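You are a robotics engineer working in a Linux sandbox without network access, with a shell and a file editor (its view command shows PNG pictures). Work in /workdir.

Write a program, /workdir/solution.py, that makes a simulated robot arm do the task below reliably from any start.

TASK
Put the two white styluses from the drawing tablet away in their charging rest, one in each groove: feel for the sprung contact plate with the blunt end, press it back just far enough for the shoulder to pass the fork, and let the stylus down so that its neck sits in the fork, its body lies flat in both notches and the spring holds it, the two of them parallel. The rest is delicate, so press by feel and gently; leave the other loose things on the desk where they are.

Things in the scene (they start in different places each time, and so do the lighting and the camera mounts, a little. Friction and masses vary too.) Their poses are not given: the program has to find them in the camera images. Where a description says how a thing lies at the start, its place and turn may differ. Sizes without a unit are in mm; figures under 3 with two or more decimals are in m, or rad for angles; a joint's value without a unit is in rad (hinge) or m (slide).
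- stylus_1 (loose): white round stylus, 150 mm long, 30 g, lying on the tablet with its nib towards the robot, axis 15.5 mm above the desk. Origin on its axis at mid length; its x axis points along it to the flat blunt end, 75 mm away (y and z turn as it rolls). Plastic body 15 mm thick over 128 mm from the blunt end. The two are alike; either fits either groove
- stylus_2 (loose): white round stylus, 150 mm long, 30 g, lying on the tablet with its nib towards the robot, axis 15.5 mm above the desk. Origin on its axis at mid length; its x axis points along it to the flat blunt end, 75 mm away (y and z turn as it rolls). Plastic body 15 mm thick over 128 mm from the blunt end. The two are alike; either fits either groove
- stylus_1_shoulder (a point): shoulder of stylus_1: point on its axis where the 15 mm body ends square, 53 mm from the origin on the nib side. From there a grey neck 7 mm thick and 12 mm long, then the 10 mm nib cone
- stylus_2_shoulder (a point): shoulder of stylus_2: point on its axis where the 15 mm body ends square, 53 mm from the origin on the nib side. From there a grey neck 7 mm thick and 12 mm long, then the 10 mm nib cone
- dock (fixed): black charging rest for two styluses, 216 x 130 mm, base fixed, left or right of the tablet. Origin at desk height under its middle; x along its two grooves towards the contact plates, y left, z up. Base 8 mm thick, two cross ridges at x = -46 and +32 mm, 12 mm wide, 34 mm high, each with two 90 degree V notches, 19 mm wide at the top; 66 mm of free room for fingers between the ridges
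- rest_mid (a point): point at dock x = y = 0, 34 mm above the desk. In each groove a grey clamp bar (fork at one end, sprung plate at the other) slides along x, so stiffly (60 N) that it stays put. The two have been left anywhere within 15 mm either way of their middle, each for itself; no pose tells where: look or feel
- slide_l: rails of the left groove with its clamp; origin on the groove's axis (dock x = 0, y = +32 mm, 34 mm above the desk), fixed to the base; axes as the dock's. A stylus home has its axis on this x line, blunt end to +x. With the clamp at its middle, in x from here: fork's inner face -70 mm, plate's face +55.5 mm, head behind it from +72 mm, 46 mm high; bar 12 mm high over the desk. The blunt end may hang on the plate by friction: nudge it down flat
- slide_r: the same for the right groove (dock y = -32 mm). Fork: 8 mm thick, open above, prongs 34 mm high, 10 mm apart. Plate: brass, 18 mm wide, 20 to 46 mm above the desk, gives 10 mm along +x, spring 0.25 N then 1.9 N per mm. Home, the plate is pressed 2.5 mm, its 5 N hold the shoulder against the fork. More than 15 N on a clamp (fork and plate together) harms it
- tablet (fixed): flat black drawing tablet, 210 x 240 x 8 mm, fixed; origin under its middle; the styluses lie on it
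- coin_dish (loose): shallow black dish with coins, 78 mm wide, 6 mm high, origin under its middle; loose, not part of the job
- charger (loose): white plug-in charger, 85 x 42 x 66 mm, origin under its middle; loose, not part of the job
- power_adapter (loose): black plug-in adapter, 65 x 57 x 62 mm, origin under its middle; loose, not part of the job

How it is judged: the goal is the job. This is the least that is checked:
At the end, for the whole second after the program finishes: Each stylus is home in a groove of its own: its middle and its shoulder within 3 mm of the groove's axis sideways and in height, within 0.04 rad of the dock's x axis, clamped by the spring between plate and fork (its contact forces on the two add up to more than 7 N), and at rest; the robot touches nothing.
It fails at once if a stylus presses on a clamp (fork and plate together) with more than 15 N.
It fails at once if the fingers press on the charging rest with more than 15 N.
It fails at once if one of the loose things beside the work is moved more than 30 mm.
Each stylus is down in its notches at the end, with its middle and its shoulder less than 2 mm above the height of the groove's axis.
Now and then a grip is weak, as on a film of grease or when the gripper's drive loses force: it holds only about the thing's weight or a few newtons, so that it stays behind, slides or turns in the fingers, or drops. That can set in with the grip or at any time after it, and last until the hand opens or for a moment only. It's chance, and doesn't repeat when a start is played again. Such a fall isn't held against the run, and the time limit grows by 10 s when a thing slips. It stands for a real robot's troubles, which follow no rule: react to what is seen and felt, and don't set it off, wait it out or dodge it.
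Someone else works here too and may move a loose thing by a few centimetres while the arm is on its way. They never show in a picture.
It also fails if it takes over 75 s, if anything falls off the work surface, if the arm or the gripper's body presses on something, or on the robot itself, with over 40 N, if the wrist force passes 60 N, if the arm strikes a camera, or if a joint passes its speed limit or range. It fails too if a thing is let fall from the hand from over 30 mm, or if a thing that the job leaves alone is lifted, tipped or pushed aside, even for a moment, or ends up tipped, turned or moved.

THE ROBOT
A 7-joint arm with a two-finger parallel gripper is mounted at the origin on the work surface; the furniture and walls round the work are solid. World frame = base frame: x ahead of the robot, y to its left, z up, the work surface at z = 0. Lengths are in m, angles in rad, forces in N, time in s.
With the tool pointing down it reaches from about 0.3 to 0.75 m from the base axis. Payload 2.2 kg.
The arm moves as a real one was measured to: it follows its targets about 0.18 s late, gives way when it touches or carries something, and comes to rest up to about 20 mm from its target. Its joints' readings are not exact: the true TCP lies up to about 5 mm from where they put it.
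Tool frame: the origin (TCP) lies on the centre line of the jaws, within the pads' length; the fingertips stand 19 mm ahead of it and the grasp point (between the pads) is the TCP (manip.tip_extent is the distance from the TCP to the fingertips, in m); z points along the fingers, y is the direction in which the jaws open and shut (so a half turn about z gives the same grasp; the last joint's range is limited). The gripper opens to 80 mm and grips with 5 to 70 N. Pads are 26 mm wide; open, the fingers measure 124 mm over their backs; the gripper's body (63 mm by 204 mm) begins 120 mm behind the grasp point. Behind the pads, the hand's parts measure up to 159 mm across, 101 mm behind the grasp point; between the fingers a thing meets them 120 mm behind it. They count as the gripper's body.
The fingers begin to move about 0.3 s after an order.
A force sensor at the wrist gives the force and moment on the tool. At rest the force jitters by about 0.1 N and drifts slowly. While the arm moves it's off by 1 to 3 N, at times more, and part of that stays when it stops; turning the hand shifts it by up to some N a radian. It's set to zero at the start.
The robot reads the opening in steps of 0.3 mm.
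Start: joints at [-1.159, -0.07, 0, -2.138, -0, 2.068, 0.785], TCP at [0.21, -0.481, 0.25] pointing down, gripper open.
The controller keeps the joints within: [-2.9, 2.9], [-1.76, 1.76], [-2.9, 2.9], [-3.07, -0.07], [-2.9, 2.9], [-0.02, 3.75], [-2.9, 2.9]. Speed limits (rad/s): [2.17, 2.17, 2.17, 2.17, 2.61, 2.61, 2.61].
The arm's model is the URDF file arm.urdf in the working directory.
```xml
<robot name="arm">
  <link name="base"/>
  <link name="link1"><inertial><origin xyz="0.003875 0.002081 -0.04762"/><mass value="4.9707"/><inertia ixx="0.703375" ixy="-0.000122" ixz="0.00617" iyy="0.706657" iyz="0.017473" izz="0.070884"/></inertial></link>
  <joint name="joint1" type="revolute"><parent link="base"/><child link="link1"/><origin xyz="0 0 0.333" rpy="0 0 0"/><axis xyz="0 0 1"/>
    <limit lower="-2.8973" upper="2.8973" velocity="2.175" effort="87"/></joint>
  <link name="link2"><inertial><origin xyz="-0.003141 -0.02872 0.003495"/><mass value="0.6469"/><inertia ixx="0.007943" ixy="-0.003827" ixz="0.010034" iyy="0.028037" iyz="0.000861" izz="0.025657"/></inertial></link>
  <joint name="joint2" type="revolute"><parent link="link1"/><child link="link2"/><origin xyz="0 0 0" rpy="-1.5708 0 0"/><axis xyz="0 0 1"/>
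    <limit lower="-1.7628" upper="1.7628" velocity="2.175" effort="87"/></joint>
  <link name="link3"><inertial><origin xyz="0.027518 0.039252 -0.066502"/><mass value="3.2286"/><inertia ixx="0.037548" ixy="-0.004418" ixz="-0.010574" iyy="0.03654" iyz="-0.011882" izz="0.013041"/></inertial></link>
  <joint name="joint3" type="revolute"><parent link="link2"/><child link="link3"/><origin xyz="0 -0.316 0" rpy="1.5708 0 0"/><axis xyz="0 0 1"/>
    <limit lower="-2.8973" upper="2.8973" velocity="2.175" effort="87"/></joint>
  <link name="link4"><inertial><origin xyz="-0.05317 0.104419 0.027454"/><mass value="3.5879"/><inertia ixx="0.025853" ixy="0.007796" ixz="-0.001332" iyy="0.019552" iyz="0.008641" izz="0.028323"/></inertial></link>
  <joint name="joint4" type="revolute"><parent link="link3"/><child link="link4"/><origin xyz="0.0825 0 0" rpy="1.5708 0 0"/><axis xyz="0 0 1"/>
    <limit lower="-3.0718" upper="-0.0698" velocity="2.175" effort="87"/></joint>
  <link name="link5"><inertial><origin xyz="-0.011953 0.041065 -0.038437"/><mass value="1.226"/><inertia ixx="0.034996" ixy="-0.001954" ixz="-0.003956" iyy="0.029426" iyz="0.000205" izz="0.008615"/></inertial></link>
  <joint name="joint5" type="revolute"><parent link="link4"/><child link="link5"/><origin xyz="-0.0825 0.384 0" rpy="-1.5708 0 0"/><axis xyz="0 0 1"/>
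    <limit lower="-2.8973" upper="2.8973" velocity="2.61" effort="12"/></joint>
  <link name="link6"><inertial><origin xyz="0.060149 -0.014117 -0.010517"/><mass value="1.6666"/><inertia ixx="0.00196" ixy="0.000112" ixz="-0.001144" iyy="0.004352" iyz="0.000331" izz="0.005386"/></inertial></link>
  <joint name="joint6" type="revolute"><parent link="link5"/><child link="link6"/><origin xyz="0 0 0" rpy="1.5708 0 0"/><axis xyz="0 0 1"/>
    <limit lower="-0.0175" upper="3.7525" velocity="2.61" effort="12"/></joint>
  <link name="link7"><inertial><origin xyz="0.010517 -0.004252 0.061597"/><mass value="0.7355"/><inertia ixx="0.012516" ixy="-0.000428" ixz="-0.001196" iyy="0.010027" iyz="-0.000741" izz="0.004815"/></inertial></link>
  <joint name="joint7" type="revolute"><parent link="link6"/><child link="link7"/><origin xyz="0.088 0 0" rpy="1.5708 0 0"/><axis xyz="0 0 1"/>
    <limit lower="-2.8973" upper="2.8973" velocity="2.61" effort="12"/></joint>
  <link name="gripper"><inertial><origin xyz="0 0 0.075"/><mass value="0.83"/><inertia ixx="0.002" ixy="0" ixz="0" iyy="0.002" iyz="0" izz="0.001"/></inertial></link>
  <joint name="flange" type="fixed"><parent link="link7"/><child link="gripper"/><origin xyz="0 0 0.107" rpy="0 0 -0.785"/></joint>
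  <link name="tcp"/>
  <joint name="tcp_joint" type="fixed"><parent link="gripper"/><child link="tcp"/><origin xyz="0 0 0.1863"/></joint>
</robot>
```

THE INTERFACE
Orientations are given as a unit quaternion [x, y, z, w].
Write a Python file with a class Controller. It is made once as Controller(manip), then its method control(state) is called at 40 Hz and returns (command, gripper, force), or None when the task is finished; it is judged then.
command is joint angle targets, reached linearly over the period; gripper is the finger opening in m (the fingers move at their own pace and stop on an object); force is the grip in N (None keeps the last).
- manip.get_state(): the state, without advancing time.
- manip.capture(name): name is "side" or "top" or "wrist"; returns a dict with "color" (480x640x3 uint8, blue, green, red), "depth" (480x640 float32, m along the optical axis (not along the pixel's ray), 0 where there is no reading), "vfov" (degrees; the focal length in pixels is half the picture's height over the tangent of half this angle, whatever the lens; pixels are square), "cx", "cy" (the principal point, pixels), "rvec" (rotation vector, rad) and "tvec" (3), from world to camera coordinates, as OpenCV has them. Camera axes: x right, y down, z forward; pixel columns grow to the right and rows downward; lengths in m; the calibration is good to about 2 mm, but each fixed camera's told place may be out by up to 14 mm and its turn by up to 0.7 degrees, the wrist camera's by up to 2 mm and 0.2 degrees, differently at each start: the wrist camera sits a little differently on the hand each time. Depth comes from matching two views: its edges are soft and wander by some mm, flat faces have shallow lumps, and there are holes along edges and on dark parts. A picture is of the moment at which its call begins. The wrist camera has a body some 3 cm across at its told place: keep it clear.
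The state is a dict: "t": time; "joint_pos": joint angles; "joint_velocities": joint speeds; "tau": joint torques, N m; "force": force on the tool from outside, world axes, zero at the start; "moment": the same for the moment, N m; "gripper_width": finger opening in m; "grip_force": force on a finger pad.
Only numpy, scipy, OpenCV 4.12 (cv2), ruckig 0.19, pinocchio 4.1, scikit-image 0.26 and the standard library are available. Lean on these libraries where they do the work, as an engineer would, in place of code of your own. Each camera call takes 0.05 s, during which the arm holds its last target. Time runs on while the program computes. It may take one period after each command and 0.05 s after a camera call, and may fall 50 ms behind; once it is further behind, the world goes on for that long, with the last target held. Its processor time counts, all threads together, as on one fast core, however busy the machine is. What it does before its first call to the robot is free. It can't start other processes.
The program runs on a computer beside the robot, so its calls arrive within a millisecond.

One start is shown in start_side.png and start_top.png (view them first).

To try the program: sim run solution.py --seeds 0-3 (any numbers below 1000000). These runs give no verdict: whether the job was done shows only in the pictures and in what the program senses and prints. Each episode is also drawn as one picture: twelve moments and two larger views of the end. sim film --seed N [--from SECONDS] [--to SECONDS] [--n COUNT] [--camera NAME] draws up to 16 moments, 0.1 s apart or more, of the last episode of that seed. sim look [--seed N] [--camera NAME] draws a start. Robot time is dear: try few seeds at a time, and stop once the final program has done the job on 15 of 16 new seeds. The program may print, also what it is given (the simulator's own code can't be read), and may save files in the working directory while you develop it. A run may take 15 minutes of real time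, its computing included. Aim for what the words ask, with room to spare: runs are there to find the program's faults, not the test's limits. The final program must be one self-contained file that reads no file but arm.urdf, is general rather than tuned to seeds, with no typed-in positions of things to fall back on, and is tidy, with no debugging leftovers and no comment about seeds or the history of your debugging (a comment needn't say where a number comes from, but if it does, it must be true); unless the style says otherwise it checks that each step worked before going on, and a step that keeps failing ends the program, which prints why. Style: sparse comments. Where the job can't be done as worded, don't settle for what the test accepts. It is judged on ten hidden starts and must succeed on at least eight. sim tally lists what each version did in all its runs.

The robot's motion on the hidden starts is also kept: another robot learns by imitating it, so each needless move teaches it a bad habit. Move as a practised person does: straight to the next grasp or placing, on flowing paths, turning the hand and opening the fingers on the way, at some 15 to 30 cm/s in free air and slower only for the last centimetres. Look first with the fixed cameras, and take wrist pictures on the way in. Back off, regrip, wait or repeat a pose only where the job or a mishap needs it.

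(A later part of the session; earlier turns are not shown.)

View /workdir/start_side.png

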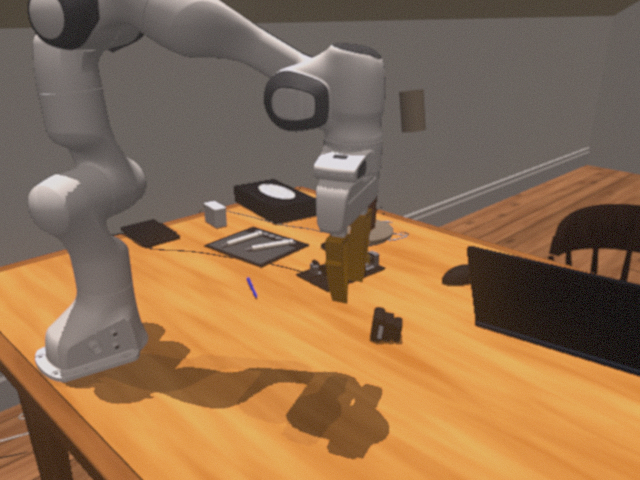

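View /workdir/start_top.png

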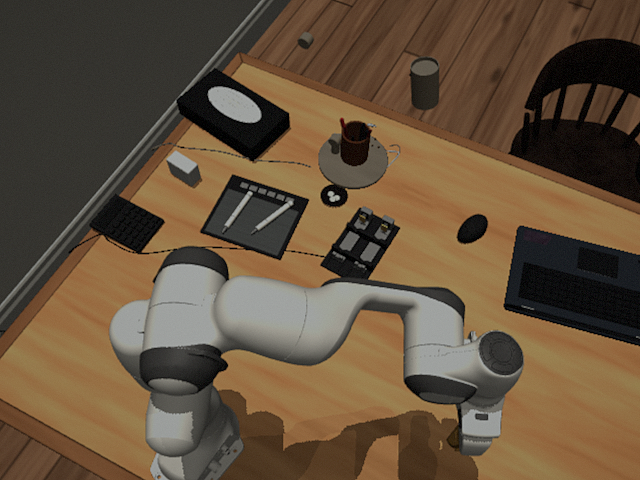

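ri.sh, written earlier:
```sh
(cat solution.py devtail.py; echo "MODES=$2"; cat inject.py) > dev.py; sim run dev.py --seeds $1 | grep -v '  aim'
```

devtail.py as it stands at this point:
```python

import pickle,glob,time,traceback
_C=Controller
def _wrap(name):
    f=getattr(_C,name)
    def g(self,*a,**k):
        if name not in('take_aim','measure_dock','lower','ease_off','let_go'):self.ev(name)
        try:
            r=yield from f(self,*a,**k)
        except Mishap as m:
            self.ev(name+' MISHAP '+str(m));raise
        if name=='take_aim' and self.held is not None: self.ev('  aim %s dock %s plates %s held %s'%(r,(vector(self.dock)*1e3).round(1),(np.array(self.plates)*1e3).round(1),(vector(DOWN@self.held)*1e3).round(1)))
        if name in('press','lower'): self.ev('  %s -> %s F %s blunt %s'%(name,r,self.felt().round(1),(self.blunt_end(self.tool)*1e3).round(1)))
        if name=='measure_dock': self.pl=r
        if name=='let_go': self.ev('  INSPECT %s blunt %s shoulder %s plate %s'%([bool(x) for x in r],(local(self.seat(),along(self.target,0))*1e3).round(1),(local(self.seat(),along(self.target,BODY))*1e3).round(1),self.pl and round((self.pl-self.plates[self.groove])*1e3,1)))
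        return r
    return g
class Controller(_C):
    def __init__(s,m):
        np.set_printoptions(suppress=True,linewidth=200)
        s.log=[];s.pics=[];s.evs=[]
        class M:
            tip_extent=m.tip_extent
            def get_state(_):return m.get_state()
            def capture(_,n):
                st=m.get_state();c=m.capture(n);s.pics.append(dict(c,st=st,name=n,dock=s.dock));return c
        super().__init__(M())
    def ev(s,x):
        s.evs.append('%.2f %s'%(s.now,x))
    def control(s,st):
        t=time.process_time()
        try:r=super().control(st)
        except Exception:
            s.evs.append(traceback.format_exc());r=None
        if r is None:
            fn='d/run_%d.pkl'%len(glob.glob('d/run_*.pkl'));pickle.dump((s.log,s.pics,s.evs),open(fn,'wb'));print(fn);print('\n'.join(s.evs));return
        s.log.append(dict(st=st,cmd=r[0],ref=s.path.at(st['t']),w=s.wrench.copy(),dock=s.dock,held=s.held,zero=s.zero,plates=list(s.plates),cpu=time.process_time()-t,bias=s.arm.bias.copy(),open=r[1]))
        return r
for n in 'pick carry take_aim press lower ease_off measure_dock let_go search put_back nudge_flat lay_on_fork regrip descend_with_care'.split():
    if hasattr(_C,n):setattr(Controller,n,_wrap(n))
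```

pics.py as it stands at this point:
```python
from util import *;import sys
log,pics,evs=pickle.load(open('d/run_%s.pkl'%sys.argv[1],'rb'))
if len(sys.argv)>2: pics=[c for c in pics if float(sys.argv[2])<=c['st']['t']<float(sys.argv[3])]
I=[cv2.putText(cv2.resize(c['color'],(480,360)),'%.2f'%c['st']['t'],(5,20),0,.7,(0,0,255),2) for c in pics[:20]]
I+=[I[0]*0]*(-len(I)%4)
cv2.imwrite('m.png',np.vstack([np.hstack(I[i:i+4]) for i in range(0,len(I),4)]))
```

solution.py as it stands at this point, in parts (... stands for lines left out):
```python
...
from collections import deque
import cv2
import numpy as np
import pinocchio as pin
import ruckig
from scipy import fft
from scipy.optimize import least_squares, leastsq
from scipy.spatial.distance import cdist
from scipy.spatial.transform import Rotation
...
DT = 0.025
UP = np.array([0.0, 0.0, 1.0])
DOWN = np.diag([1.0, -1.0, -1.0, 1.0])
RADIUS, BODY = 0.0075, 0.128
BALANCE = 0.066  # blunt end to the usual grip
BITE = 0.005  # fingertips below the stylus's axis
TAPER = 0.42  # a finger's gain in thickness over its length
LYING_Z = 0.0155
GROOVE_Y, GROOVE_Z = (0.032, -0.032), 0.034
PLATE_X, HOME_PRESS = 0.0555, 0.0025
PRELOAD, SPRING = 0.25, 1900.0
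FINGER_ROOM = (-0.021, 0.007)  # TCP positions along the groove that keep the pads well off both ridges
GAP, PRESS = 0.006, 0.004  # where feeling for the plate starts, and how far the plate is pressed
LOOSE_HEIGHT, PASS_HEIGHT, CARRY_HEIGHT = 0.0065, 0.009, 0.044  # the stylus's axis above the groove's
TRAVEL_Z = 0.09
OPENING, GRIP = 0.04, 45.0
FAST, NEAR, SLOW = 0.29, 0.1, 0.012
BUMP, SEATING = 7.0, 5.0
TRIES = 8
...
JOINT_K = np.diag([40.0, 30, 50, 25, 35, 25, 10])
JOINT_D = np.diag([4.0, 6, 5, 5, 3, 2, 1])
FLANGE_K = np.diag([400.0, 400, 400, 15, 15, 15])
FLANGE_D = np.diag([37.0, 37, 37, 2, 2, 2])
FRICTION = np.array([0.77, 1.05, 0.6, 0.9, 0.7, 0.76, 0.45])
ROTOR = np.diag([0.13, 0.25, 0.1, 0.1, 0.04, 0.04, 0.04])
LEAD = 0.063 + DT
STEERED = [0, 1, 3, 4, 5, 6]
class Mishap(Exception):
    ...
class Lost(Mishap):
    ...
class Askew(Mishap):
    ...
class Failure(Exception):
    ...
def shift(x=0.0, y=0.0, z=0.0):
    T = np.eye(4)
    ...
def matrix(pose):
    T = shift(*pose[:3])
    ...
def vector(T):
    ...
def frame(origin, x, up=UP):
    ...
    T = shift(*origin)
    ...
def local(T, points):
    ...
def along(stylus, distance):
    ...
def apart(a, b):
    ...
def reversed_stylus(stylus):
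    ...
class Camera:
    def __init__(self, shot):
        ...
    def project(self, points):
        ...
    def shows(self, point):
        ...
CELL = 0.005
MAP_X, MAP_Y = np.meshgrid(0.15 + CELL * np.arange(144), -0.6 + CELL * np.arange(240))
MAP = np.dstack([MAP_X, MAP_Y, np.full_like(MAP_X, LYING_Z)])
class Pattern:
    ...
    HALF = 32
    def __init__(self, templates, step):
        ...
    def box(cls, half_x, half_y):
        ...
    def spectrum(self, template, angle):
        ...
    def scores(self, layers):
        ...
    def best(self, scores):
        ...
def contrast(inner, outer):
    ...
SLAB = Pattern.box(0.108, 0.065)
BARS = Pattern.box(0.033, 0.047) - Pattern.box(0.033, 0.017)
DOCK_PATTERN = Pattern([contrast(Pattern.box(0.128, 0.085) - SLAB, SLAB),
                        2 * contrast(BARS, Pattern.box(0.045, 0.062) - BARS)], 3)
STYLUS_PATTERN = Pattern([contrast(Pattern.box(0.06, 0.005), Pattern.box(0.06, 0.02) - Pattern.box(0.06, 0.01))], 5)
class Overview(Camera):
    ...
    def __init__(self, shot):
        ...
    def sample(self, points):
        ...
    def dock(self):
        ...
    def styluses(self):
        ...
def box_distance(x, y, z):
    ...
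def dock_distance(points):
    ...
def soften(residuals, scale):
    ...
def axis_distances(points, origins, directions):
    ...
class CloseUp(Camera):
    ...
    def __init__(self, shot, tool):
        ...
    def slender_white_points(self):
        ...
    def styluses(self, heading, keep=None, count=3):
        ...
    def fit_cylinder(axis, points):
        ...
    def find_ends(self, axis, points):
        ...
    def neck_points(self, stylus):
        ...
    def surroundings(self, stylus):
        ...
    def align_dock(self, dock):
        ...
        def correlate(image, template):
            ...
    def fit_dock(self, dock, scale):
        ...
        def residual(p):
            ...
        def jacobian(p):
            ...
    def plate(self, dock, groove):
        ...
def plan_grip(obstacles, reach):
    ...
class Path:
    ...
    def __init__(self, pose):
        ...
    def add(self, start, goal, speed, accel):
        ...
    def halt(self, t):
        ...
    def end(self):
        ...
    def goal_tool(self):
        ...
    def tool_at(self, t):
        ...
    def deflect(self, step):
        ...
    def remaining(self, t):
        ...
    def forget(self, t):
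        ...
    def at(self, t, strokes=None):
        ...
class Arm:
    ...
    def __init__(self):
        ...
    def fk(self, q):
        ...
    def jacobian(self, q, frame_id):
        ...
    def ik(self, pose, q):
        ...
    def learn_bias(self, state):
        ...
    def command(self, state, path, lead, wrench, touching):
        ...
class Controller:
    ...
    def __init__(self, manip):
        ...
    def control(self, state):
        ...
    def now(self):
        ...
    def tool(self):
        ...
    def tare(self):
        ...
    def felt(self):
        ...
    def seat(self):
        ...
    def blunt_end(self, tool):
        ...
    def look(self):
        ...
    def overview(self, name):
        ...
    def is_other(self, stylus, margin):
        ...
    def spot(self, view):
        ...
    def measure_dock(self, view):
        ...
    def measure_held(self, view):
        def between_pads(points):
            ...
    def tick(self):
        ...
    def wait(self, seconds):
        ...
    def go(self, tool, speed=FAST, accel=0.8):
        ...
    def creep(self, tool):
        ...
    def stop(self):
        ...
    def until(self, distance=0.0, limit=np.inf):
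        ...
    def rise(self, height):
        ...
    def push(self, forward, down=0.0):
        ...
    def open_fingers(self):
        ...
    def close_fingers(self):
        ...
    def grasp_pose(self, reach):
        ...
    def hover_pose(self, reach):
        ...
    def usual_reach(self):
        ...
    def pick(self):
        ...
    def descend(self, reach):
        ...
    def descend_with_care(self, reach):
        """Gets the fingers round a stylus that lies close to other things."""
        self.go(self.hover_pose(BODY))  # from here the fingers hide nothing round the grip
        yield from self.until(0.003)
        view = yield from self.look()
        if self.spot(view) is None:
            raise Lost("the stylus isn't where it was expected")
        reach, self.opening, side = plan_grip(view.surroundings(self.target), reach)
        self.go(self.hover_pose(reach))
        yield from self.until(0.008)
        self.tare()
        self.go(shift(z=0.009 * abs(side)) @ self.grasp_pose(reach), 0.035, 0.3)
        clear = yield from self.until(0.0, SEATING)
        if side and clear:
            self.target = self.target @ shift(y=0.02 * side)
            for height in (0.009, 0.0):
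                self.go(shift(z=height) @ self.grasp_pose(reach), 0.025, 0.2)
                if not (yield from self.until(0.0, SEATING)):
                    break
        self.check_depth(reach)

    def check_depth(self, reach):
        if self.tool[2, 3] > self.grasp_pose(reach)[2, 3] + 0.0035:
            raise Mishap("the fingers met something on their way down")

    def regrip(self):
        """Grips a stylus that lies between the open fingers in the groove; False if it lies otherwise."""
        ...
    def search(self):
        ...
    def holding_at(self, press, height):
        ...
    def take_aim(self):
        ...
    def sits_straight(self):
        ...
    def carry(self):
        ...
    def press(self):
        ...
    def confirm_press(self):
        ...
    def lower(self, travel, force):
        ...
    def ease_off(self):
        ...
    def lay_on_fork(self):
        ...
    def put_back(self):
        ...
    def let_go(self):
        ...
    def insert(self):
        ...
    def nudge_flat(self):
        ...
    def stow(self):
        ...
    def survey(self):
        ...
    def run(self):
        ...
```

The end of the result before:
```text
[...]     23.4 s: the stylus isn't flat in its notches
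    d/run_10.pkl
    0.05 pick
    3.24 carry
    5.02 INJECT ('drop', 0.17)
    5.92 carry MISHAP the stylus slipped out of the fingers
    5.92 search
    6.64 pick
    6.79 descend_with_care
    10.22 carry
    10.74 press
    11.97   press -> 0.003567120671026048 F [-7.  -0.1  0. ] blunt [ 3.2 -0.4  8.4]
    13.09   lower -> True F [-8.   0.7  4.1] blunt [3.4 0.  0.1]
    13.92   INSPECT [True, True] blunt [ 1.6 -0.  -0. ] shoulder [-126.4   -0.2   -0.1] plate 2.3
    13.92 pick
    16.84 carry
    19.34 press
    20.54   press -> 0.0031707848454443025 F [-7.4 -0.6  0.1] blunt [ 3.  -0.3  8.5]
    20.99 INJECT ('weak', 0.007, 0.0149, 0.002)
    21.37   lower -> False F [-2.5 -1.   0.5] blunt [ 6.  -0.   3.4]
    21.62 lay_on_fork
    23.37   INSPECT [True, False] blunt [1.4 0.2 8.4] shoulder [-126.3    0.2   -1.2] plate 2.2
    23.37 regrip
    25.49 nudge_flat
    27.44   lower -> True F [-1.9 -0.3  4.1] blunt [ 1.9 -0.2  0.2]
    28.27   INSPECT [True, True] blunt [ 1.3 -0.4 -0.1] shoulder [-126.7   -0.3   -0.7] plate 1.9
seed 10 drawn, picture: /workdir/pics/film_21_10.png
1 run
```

```bash
cd /workdir; rm d/run_8.pkl d/run_9.pkl; touch d/run_8.pkl d/run_9.pkl; python - <<'E'
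d=open('devtail.py').read()
d=d.replace("pickle.dump((s.log,s.pics,s.evs),open(fn,'wb'));print(fn);print('\\n'.join(s.evs));return","print(fn);print('\\n'.join(s.evs));pickle.dump((s.log,[dict(c,color=cv2.imencode('.jpg',c['color'],[1,97])[1],depth=cv2.imencode('.png',(c['depth']*2e4).clip(0,65535).astype('u2'))[1]) for c in s.pics[:55]],s.evs),open(fn,'wb'));return")
open('devtail.py','w').write(d)
open('util.py','a').write('''
def load(r):
    log,pics,evs=pickle.load(open('d/run_%s.pkl'%r,'rb'))
    for c in pics:
        if c['color'].ndim<3:c['color']=cv2.imdecode(c['color'],1);c['depth']=(cv2.imdecode(c['depth'],-1)/2e4).astype('f4')
    return log,pics,evs
''')
for f in('show.py','pics.py'):
    x=open(f).read().replace("pickle.load(open('d/run_%s.pkl'%sys.argv[1],'rb'))","load(sys.argv[1])");open(f,'w').write(x)
E
sim film --seed 6 --from 7 --to 24 --n 16 --camera wrist; sim film --seed 6 --from 29 --to 43 --n 16 --camera wrist
```

```text
picture: /workdir/pics/part_0_6.png
picture: /workdir/pics/part_1_6.png
```

View /workdir/pics/part_0_6.png

View /workdir/pics/part_1_6.png

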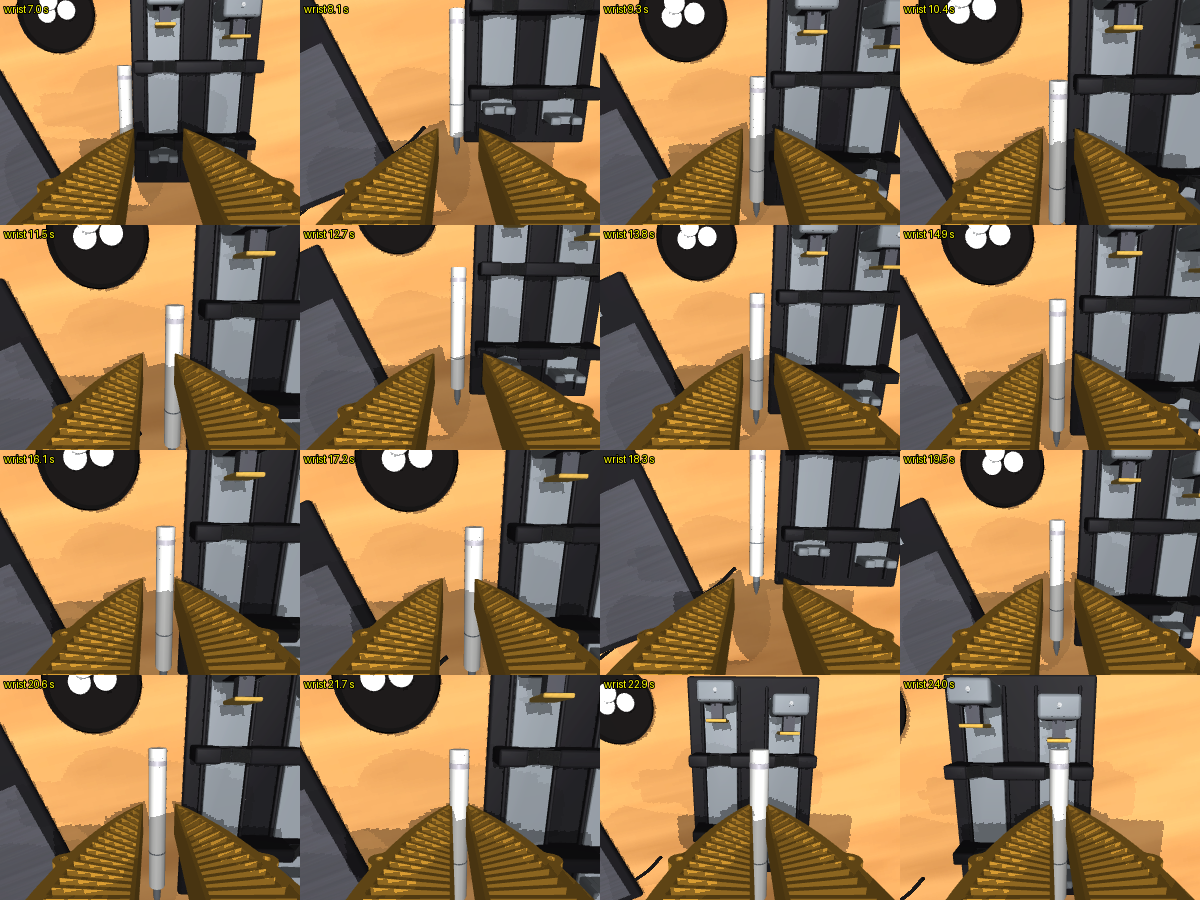

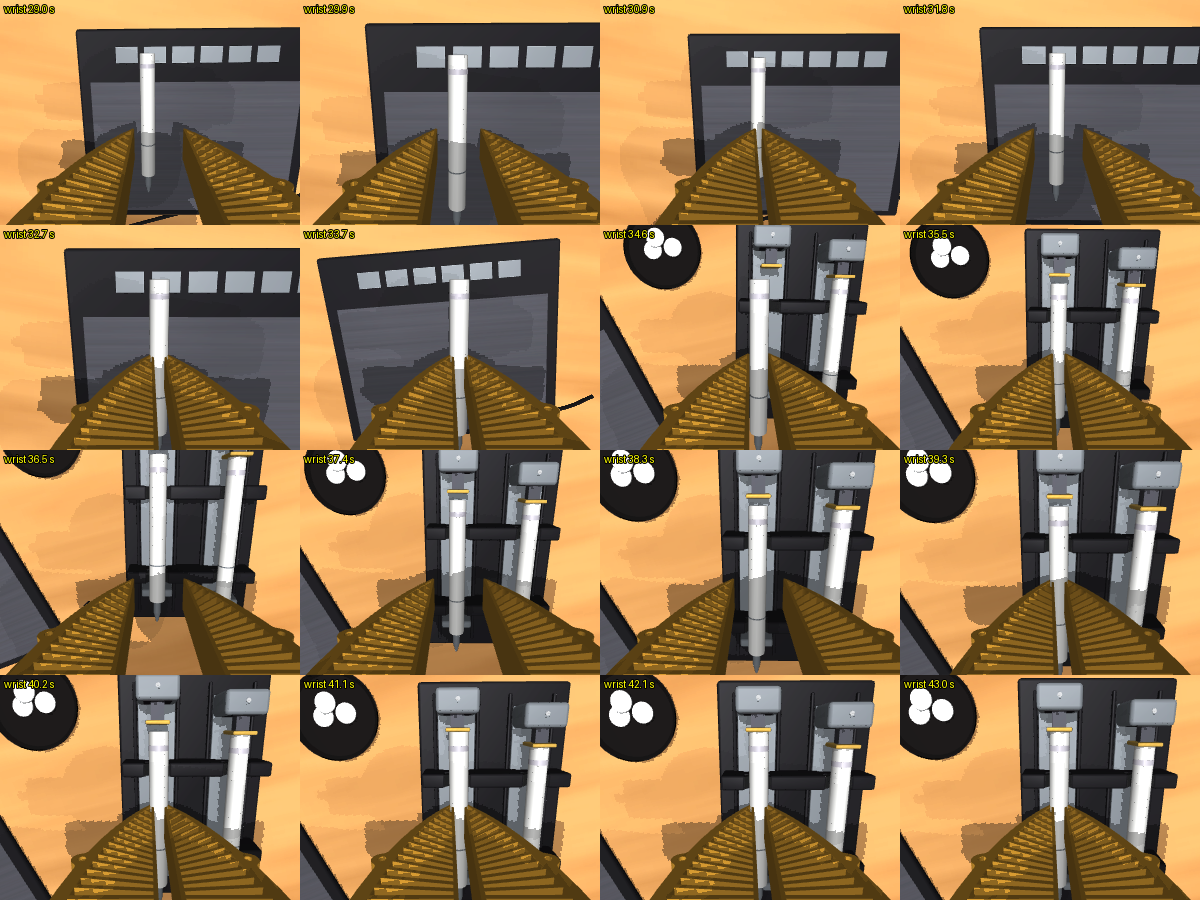

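```bash
cd /workdir; python - <<'E'
s=open('solution.py').read()
a=s.index('        self.go(shift(z=0.009 * abs(side))');b=s.index('    def check_depth')
s=s[:a]+'''        self.go(shift(z=0.012) @ self.grasp_pose(reach), 0.04, 0.3)
        if (yield from self.until(0.002, SEATING)):
            self.creep(shift(z=0.002 * abs(side)) @ self.grasp_pose(reach))
            yield from self.until(0.0, 3.0)
        if side and self.tool[2, 3] < self.grasp_pose(reach)[2, 3] + 0.01:
            aside = shift(*0.02 * side * self.target[:3, 1])
            self.target = aside @ self.target
            self.go(shift(z=0.0005) @ aside @ self.tool, 0.02, 0.2)
            if (yield from self.until(0.002, BUMP)):
                self.creep(self.grasp_pose(reach))
                yield from self.until(0.0, BUMP)
        self.check_depth(reach)

'''+s[b:]
open('solution.py','w').write(s)
E
sh ri.sh 6 "[('drop',.25),('drop',.21)]" & sleep 100; sh ri.sh 9 "[('drop',.3),('drop',.17)]"; wait
```

```text
seed 6: ran (56.82 s, 0.52 s of it while the program computed)
  peaks (forces smoothed over 0.04 s; joint_speed as a share of its limit): {'wrist_N': 9.84, 'joint_speed': 0.36}
  printed:
    5.7 s: the stylus slipped out of the fingers
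    17.1 s: the stylus isn't clamped
    27.7 s: the stylus slipped out of the fingers
    38.3 s: the stylus isn't clamped
    42.5 s: the stylus has turned in the fingers
    d/run_11.pkl
    0.05 pick
    4.00 carry
    4.83 INJECT ('drop', 0.25)
    5.72 carry MISHAP the stylus slipped out of the fingers
    5.72 search
    6.40 pick
    6.97 descend_with_care
    13.25 carry
    15.45 lay_on_fork
    17.07   INSPECT [False, False] blunt [13.3  0.3 -2.2] shoulder [-114.6    0.2    4.6] plate -0.7
    17.07 regrip
    18.38 carry
    19.45 press
    20.62   press -> 0.0031325824960338213 F [-7.6  0.   0.6] blunt [ 3.2 -0.1  9. ]
    21.68   lower -> True F [-7.7  0.8  4.3] blunt [ 3.1 -0.1 -0. ]
    22.50   INSPECT [True, True] blunt [ 0.9 -0.1 -0.2] shoulder [-127.1    0.    -0.2] plate 2.5
    22.50 pick
    25.60 carry
    26.85 INJECT ('drop', 0.21)
    27.73 carry MISHAP the stylus slipped out of the fingers
    27.73 search
    28.23 pick
    28.57 descend_with_care
    34.75 carry
    36.65 lay_on_fork
    38.30   INSPECT [False, False] blunt [13.4  0.4 -2.9] shoulder [-114.4    0.6    4.3] plate 0.1
    38.30 regrip
    38.30 pick
    38.45 descend_with_care
    42.38 carry
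    42.50 carry MISHAP the stylus has turned in the fingers
    42.50 put_back
    46.00 pick
    47.85 carry
    50.62 press
    52.00   press -> 0.004007089936562865 F [-7.5  0.3  0.3] blunt [ 3.9 -0.5  8.7]
    53.48   lower -> True F [-8.3  0.7  5.5] blunt [ 3.9 -0.1  0.3]
    54.30   INSPECT [True, True] blunt [ 1.8 -0.1  0.3] shoulder [-126.2   -0.2    0.1] plate 2.2
seed 6 drawn, picture: /workdir/pics/film_22_6.png
1 run
seed 9: ran (45.43 s, 0.47 s of it while the program computed)
  peaks (forces smoothed over 0.04 s; joint_speed as a share of its limit): {'wrist_N': 10.94, 'joint_speed': 0.36}
  printed:
    5.5 s: the stylus slipped out of the fingers
    13.3 s: the stylus slipped out of the fingers
    19.1 s: the stylus slipped out of the fingers
    32.0 s: the stylus slipped out of the fingers
    d/run_12.pkl
    0.05 pick
    3.23 carry
    4.51 INJECT ('drop', 0.3)
    5.48 carry MISHAP the stylus slipped out of the fingers
    5.48 search
    6.21 pick
    6.81 descend_with_care
    12.93 carry
    13.31 carry MISHAP the stylus slipped out of the fingers
    13.31 search
    13.93 pick
    14.08 descend_with_care
    18.81 carry
    19.11 carry MISHAP the stylus slipped out of the fingers
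    19.11 search
    19.76 pick
    21.31 carry
    23.43 press
    24.78   press -> 0.0037840524755101378 F [-7.8 -0.4  0.9] blunt [3.7 0.2 9.1]
    25.88   lower -> True F [-7.9  0.2  4.2] blunt [3.5 0.2 0.3]
    26.73   INSPECT [True, True] blunt [1.5 0.1 0.2] shoulder [-126.5   -0.4   -0.4] plate 1.9
    26.73 pick
    30.21 carry
    31.16 INJECT ('drop', 0.17)
    32.03 carry MISHAP the stylus slipped out of the fingers
    32.03 search
    32.58 pick
    33.08 descend_with_care
    37.86 carry
    39.76 press
    41.11   press -> 0.0035626364537722555 F [-7.6  0.7  0.4] blunt [ 3.5 -0.5  8.9]
    42.23   lower -> True F [-7.9  0.5  5.3] blunt [ 3.4 -0.4  0.3]
    43.08   INSPECT [True, True] blunt [ 1.3 -0.5  0.2] shoulder [-126.7   -0.6   -0.1] plate 2.1
seed 9 drawn, picture: /workdir/pics/film_23_9.png
1 run
```

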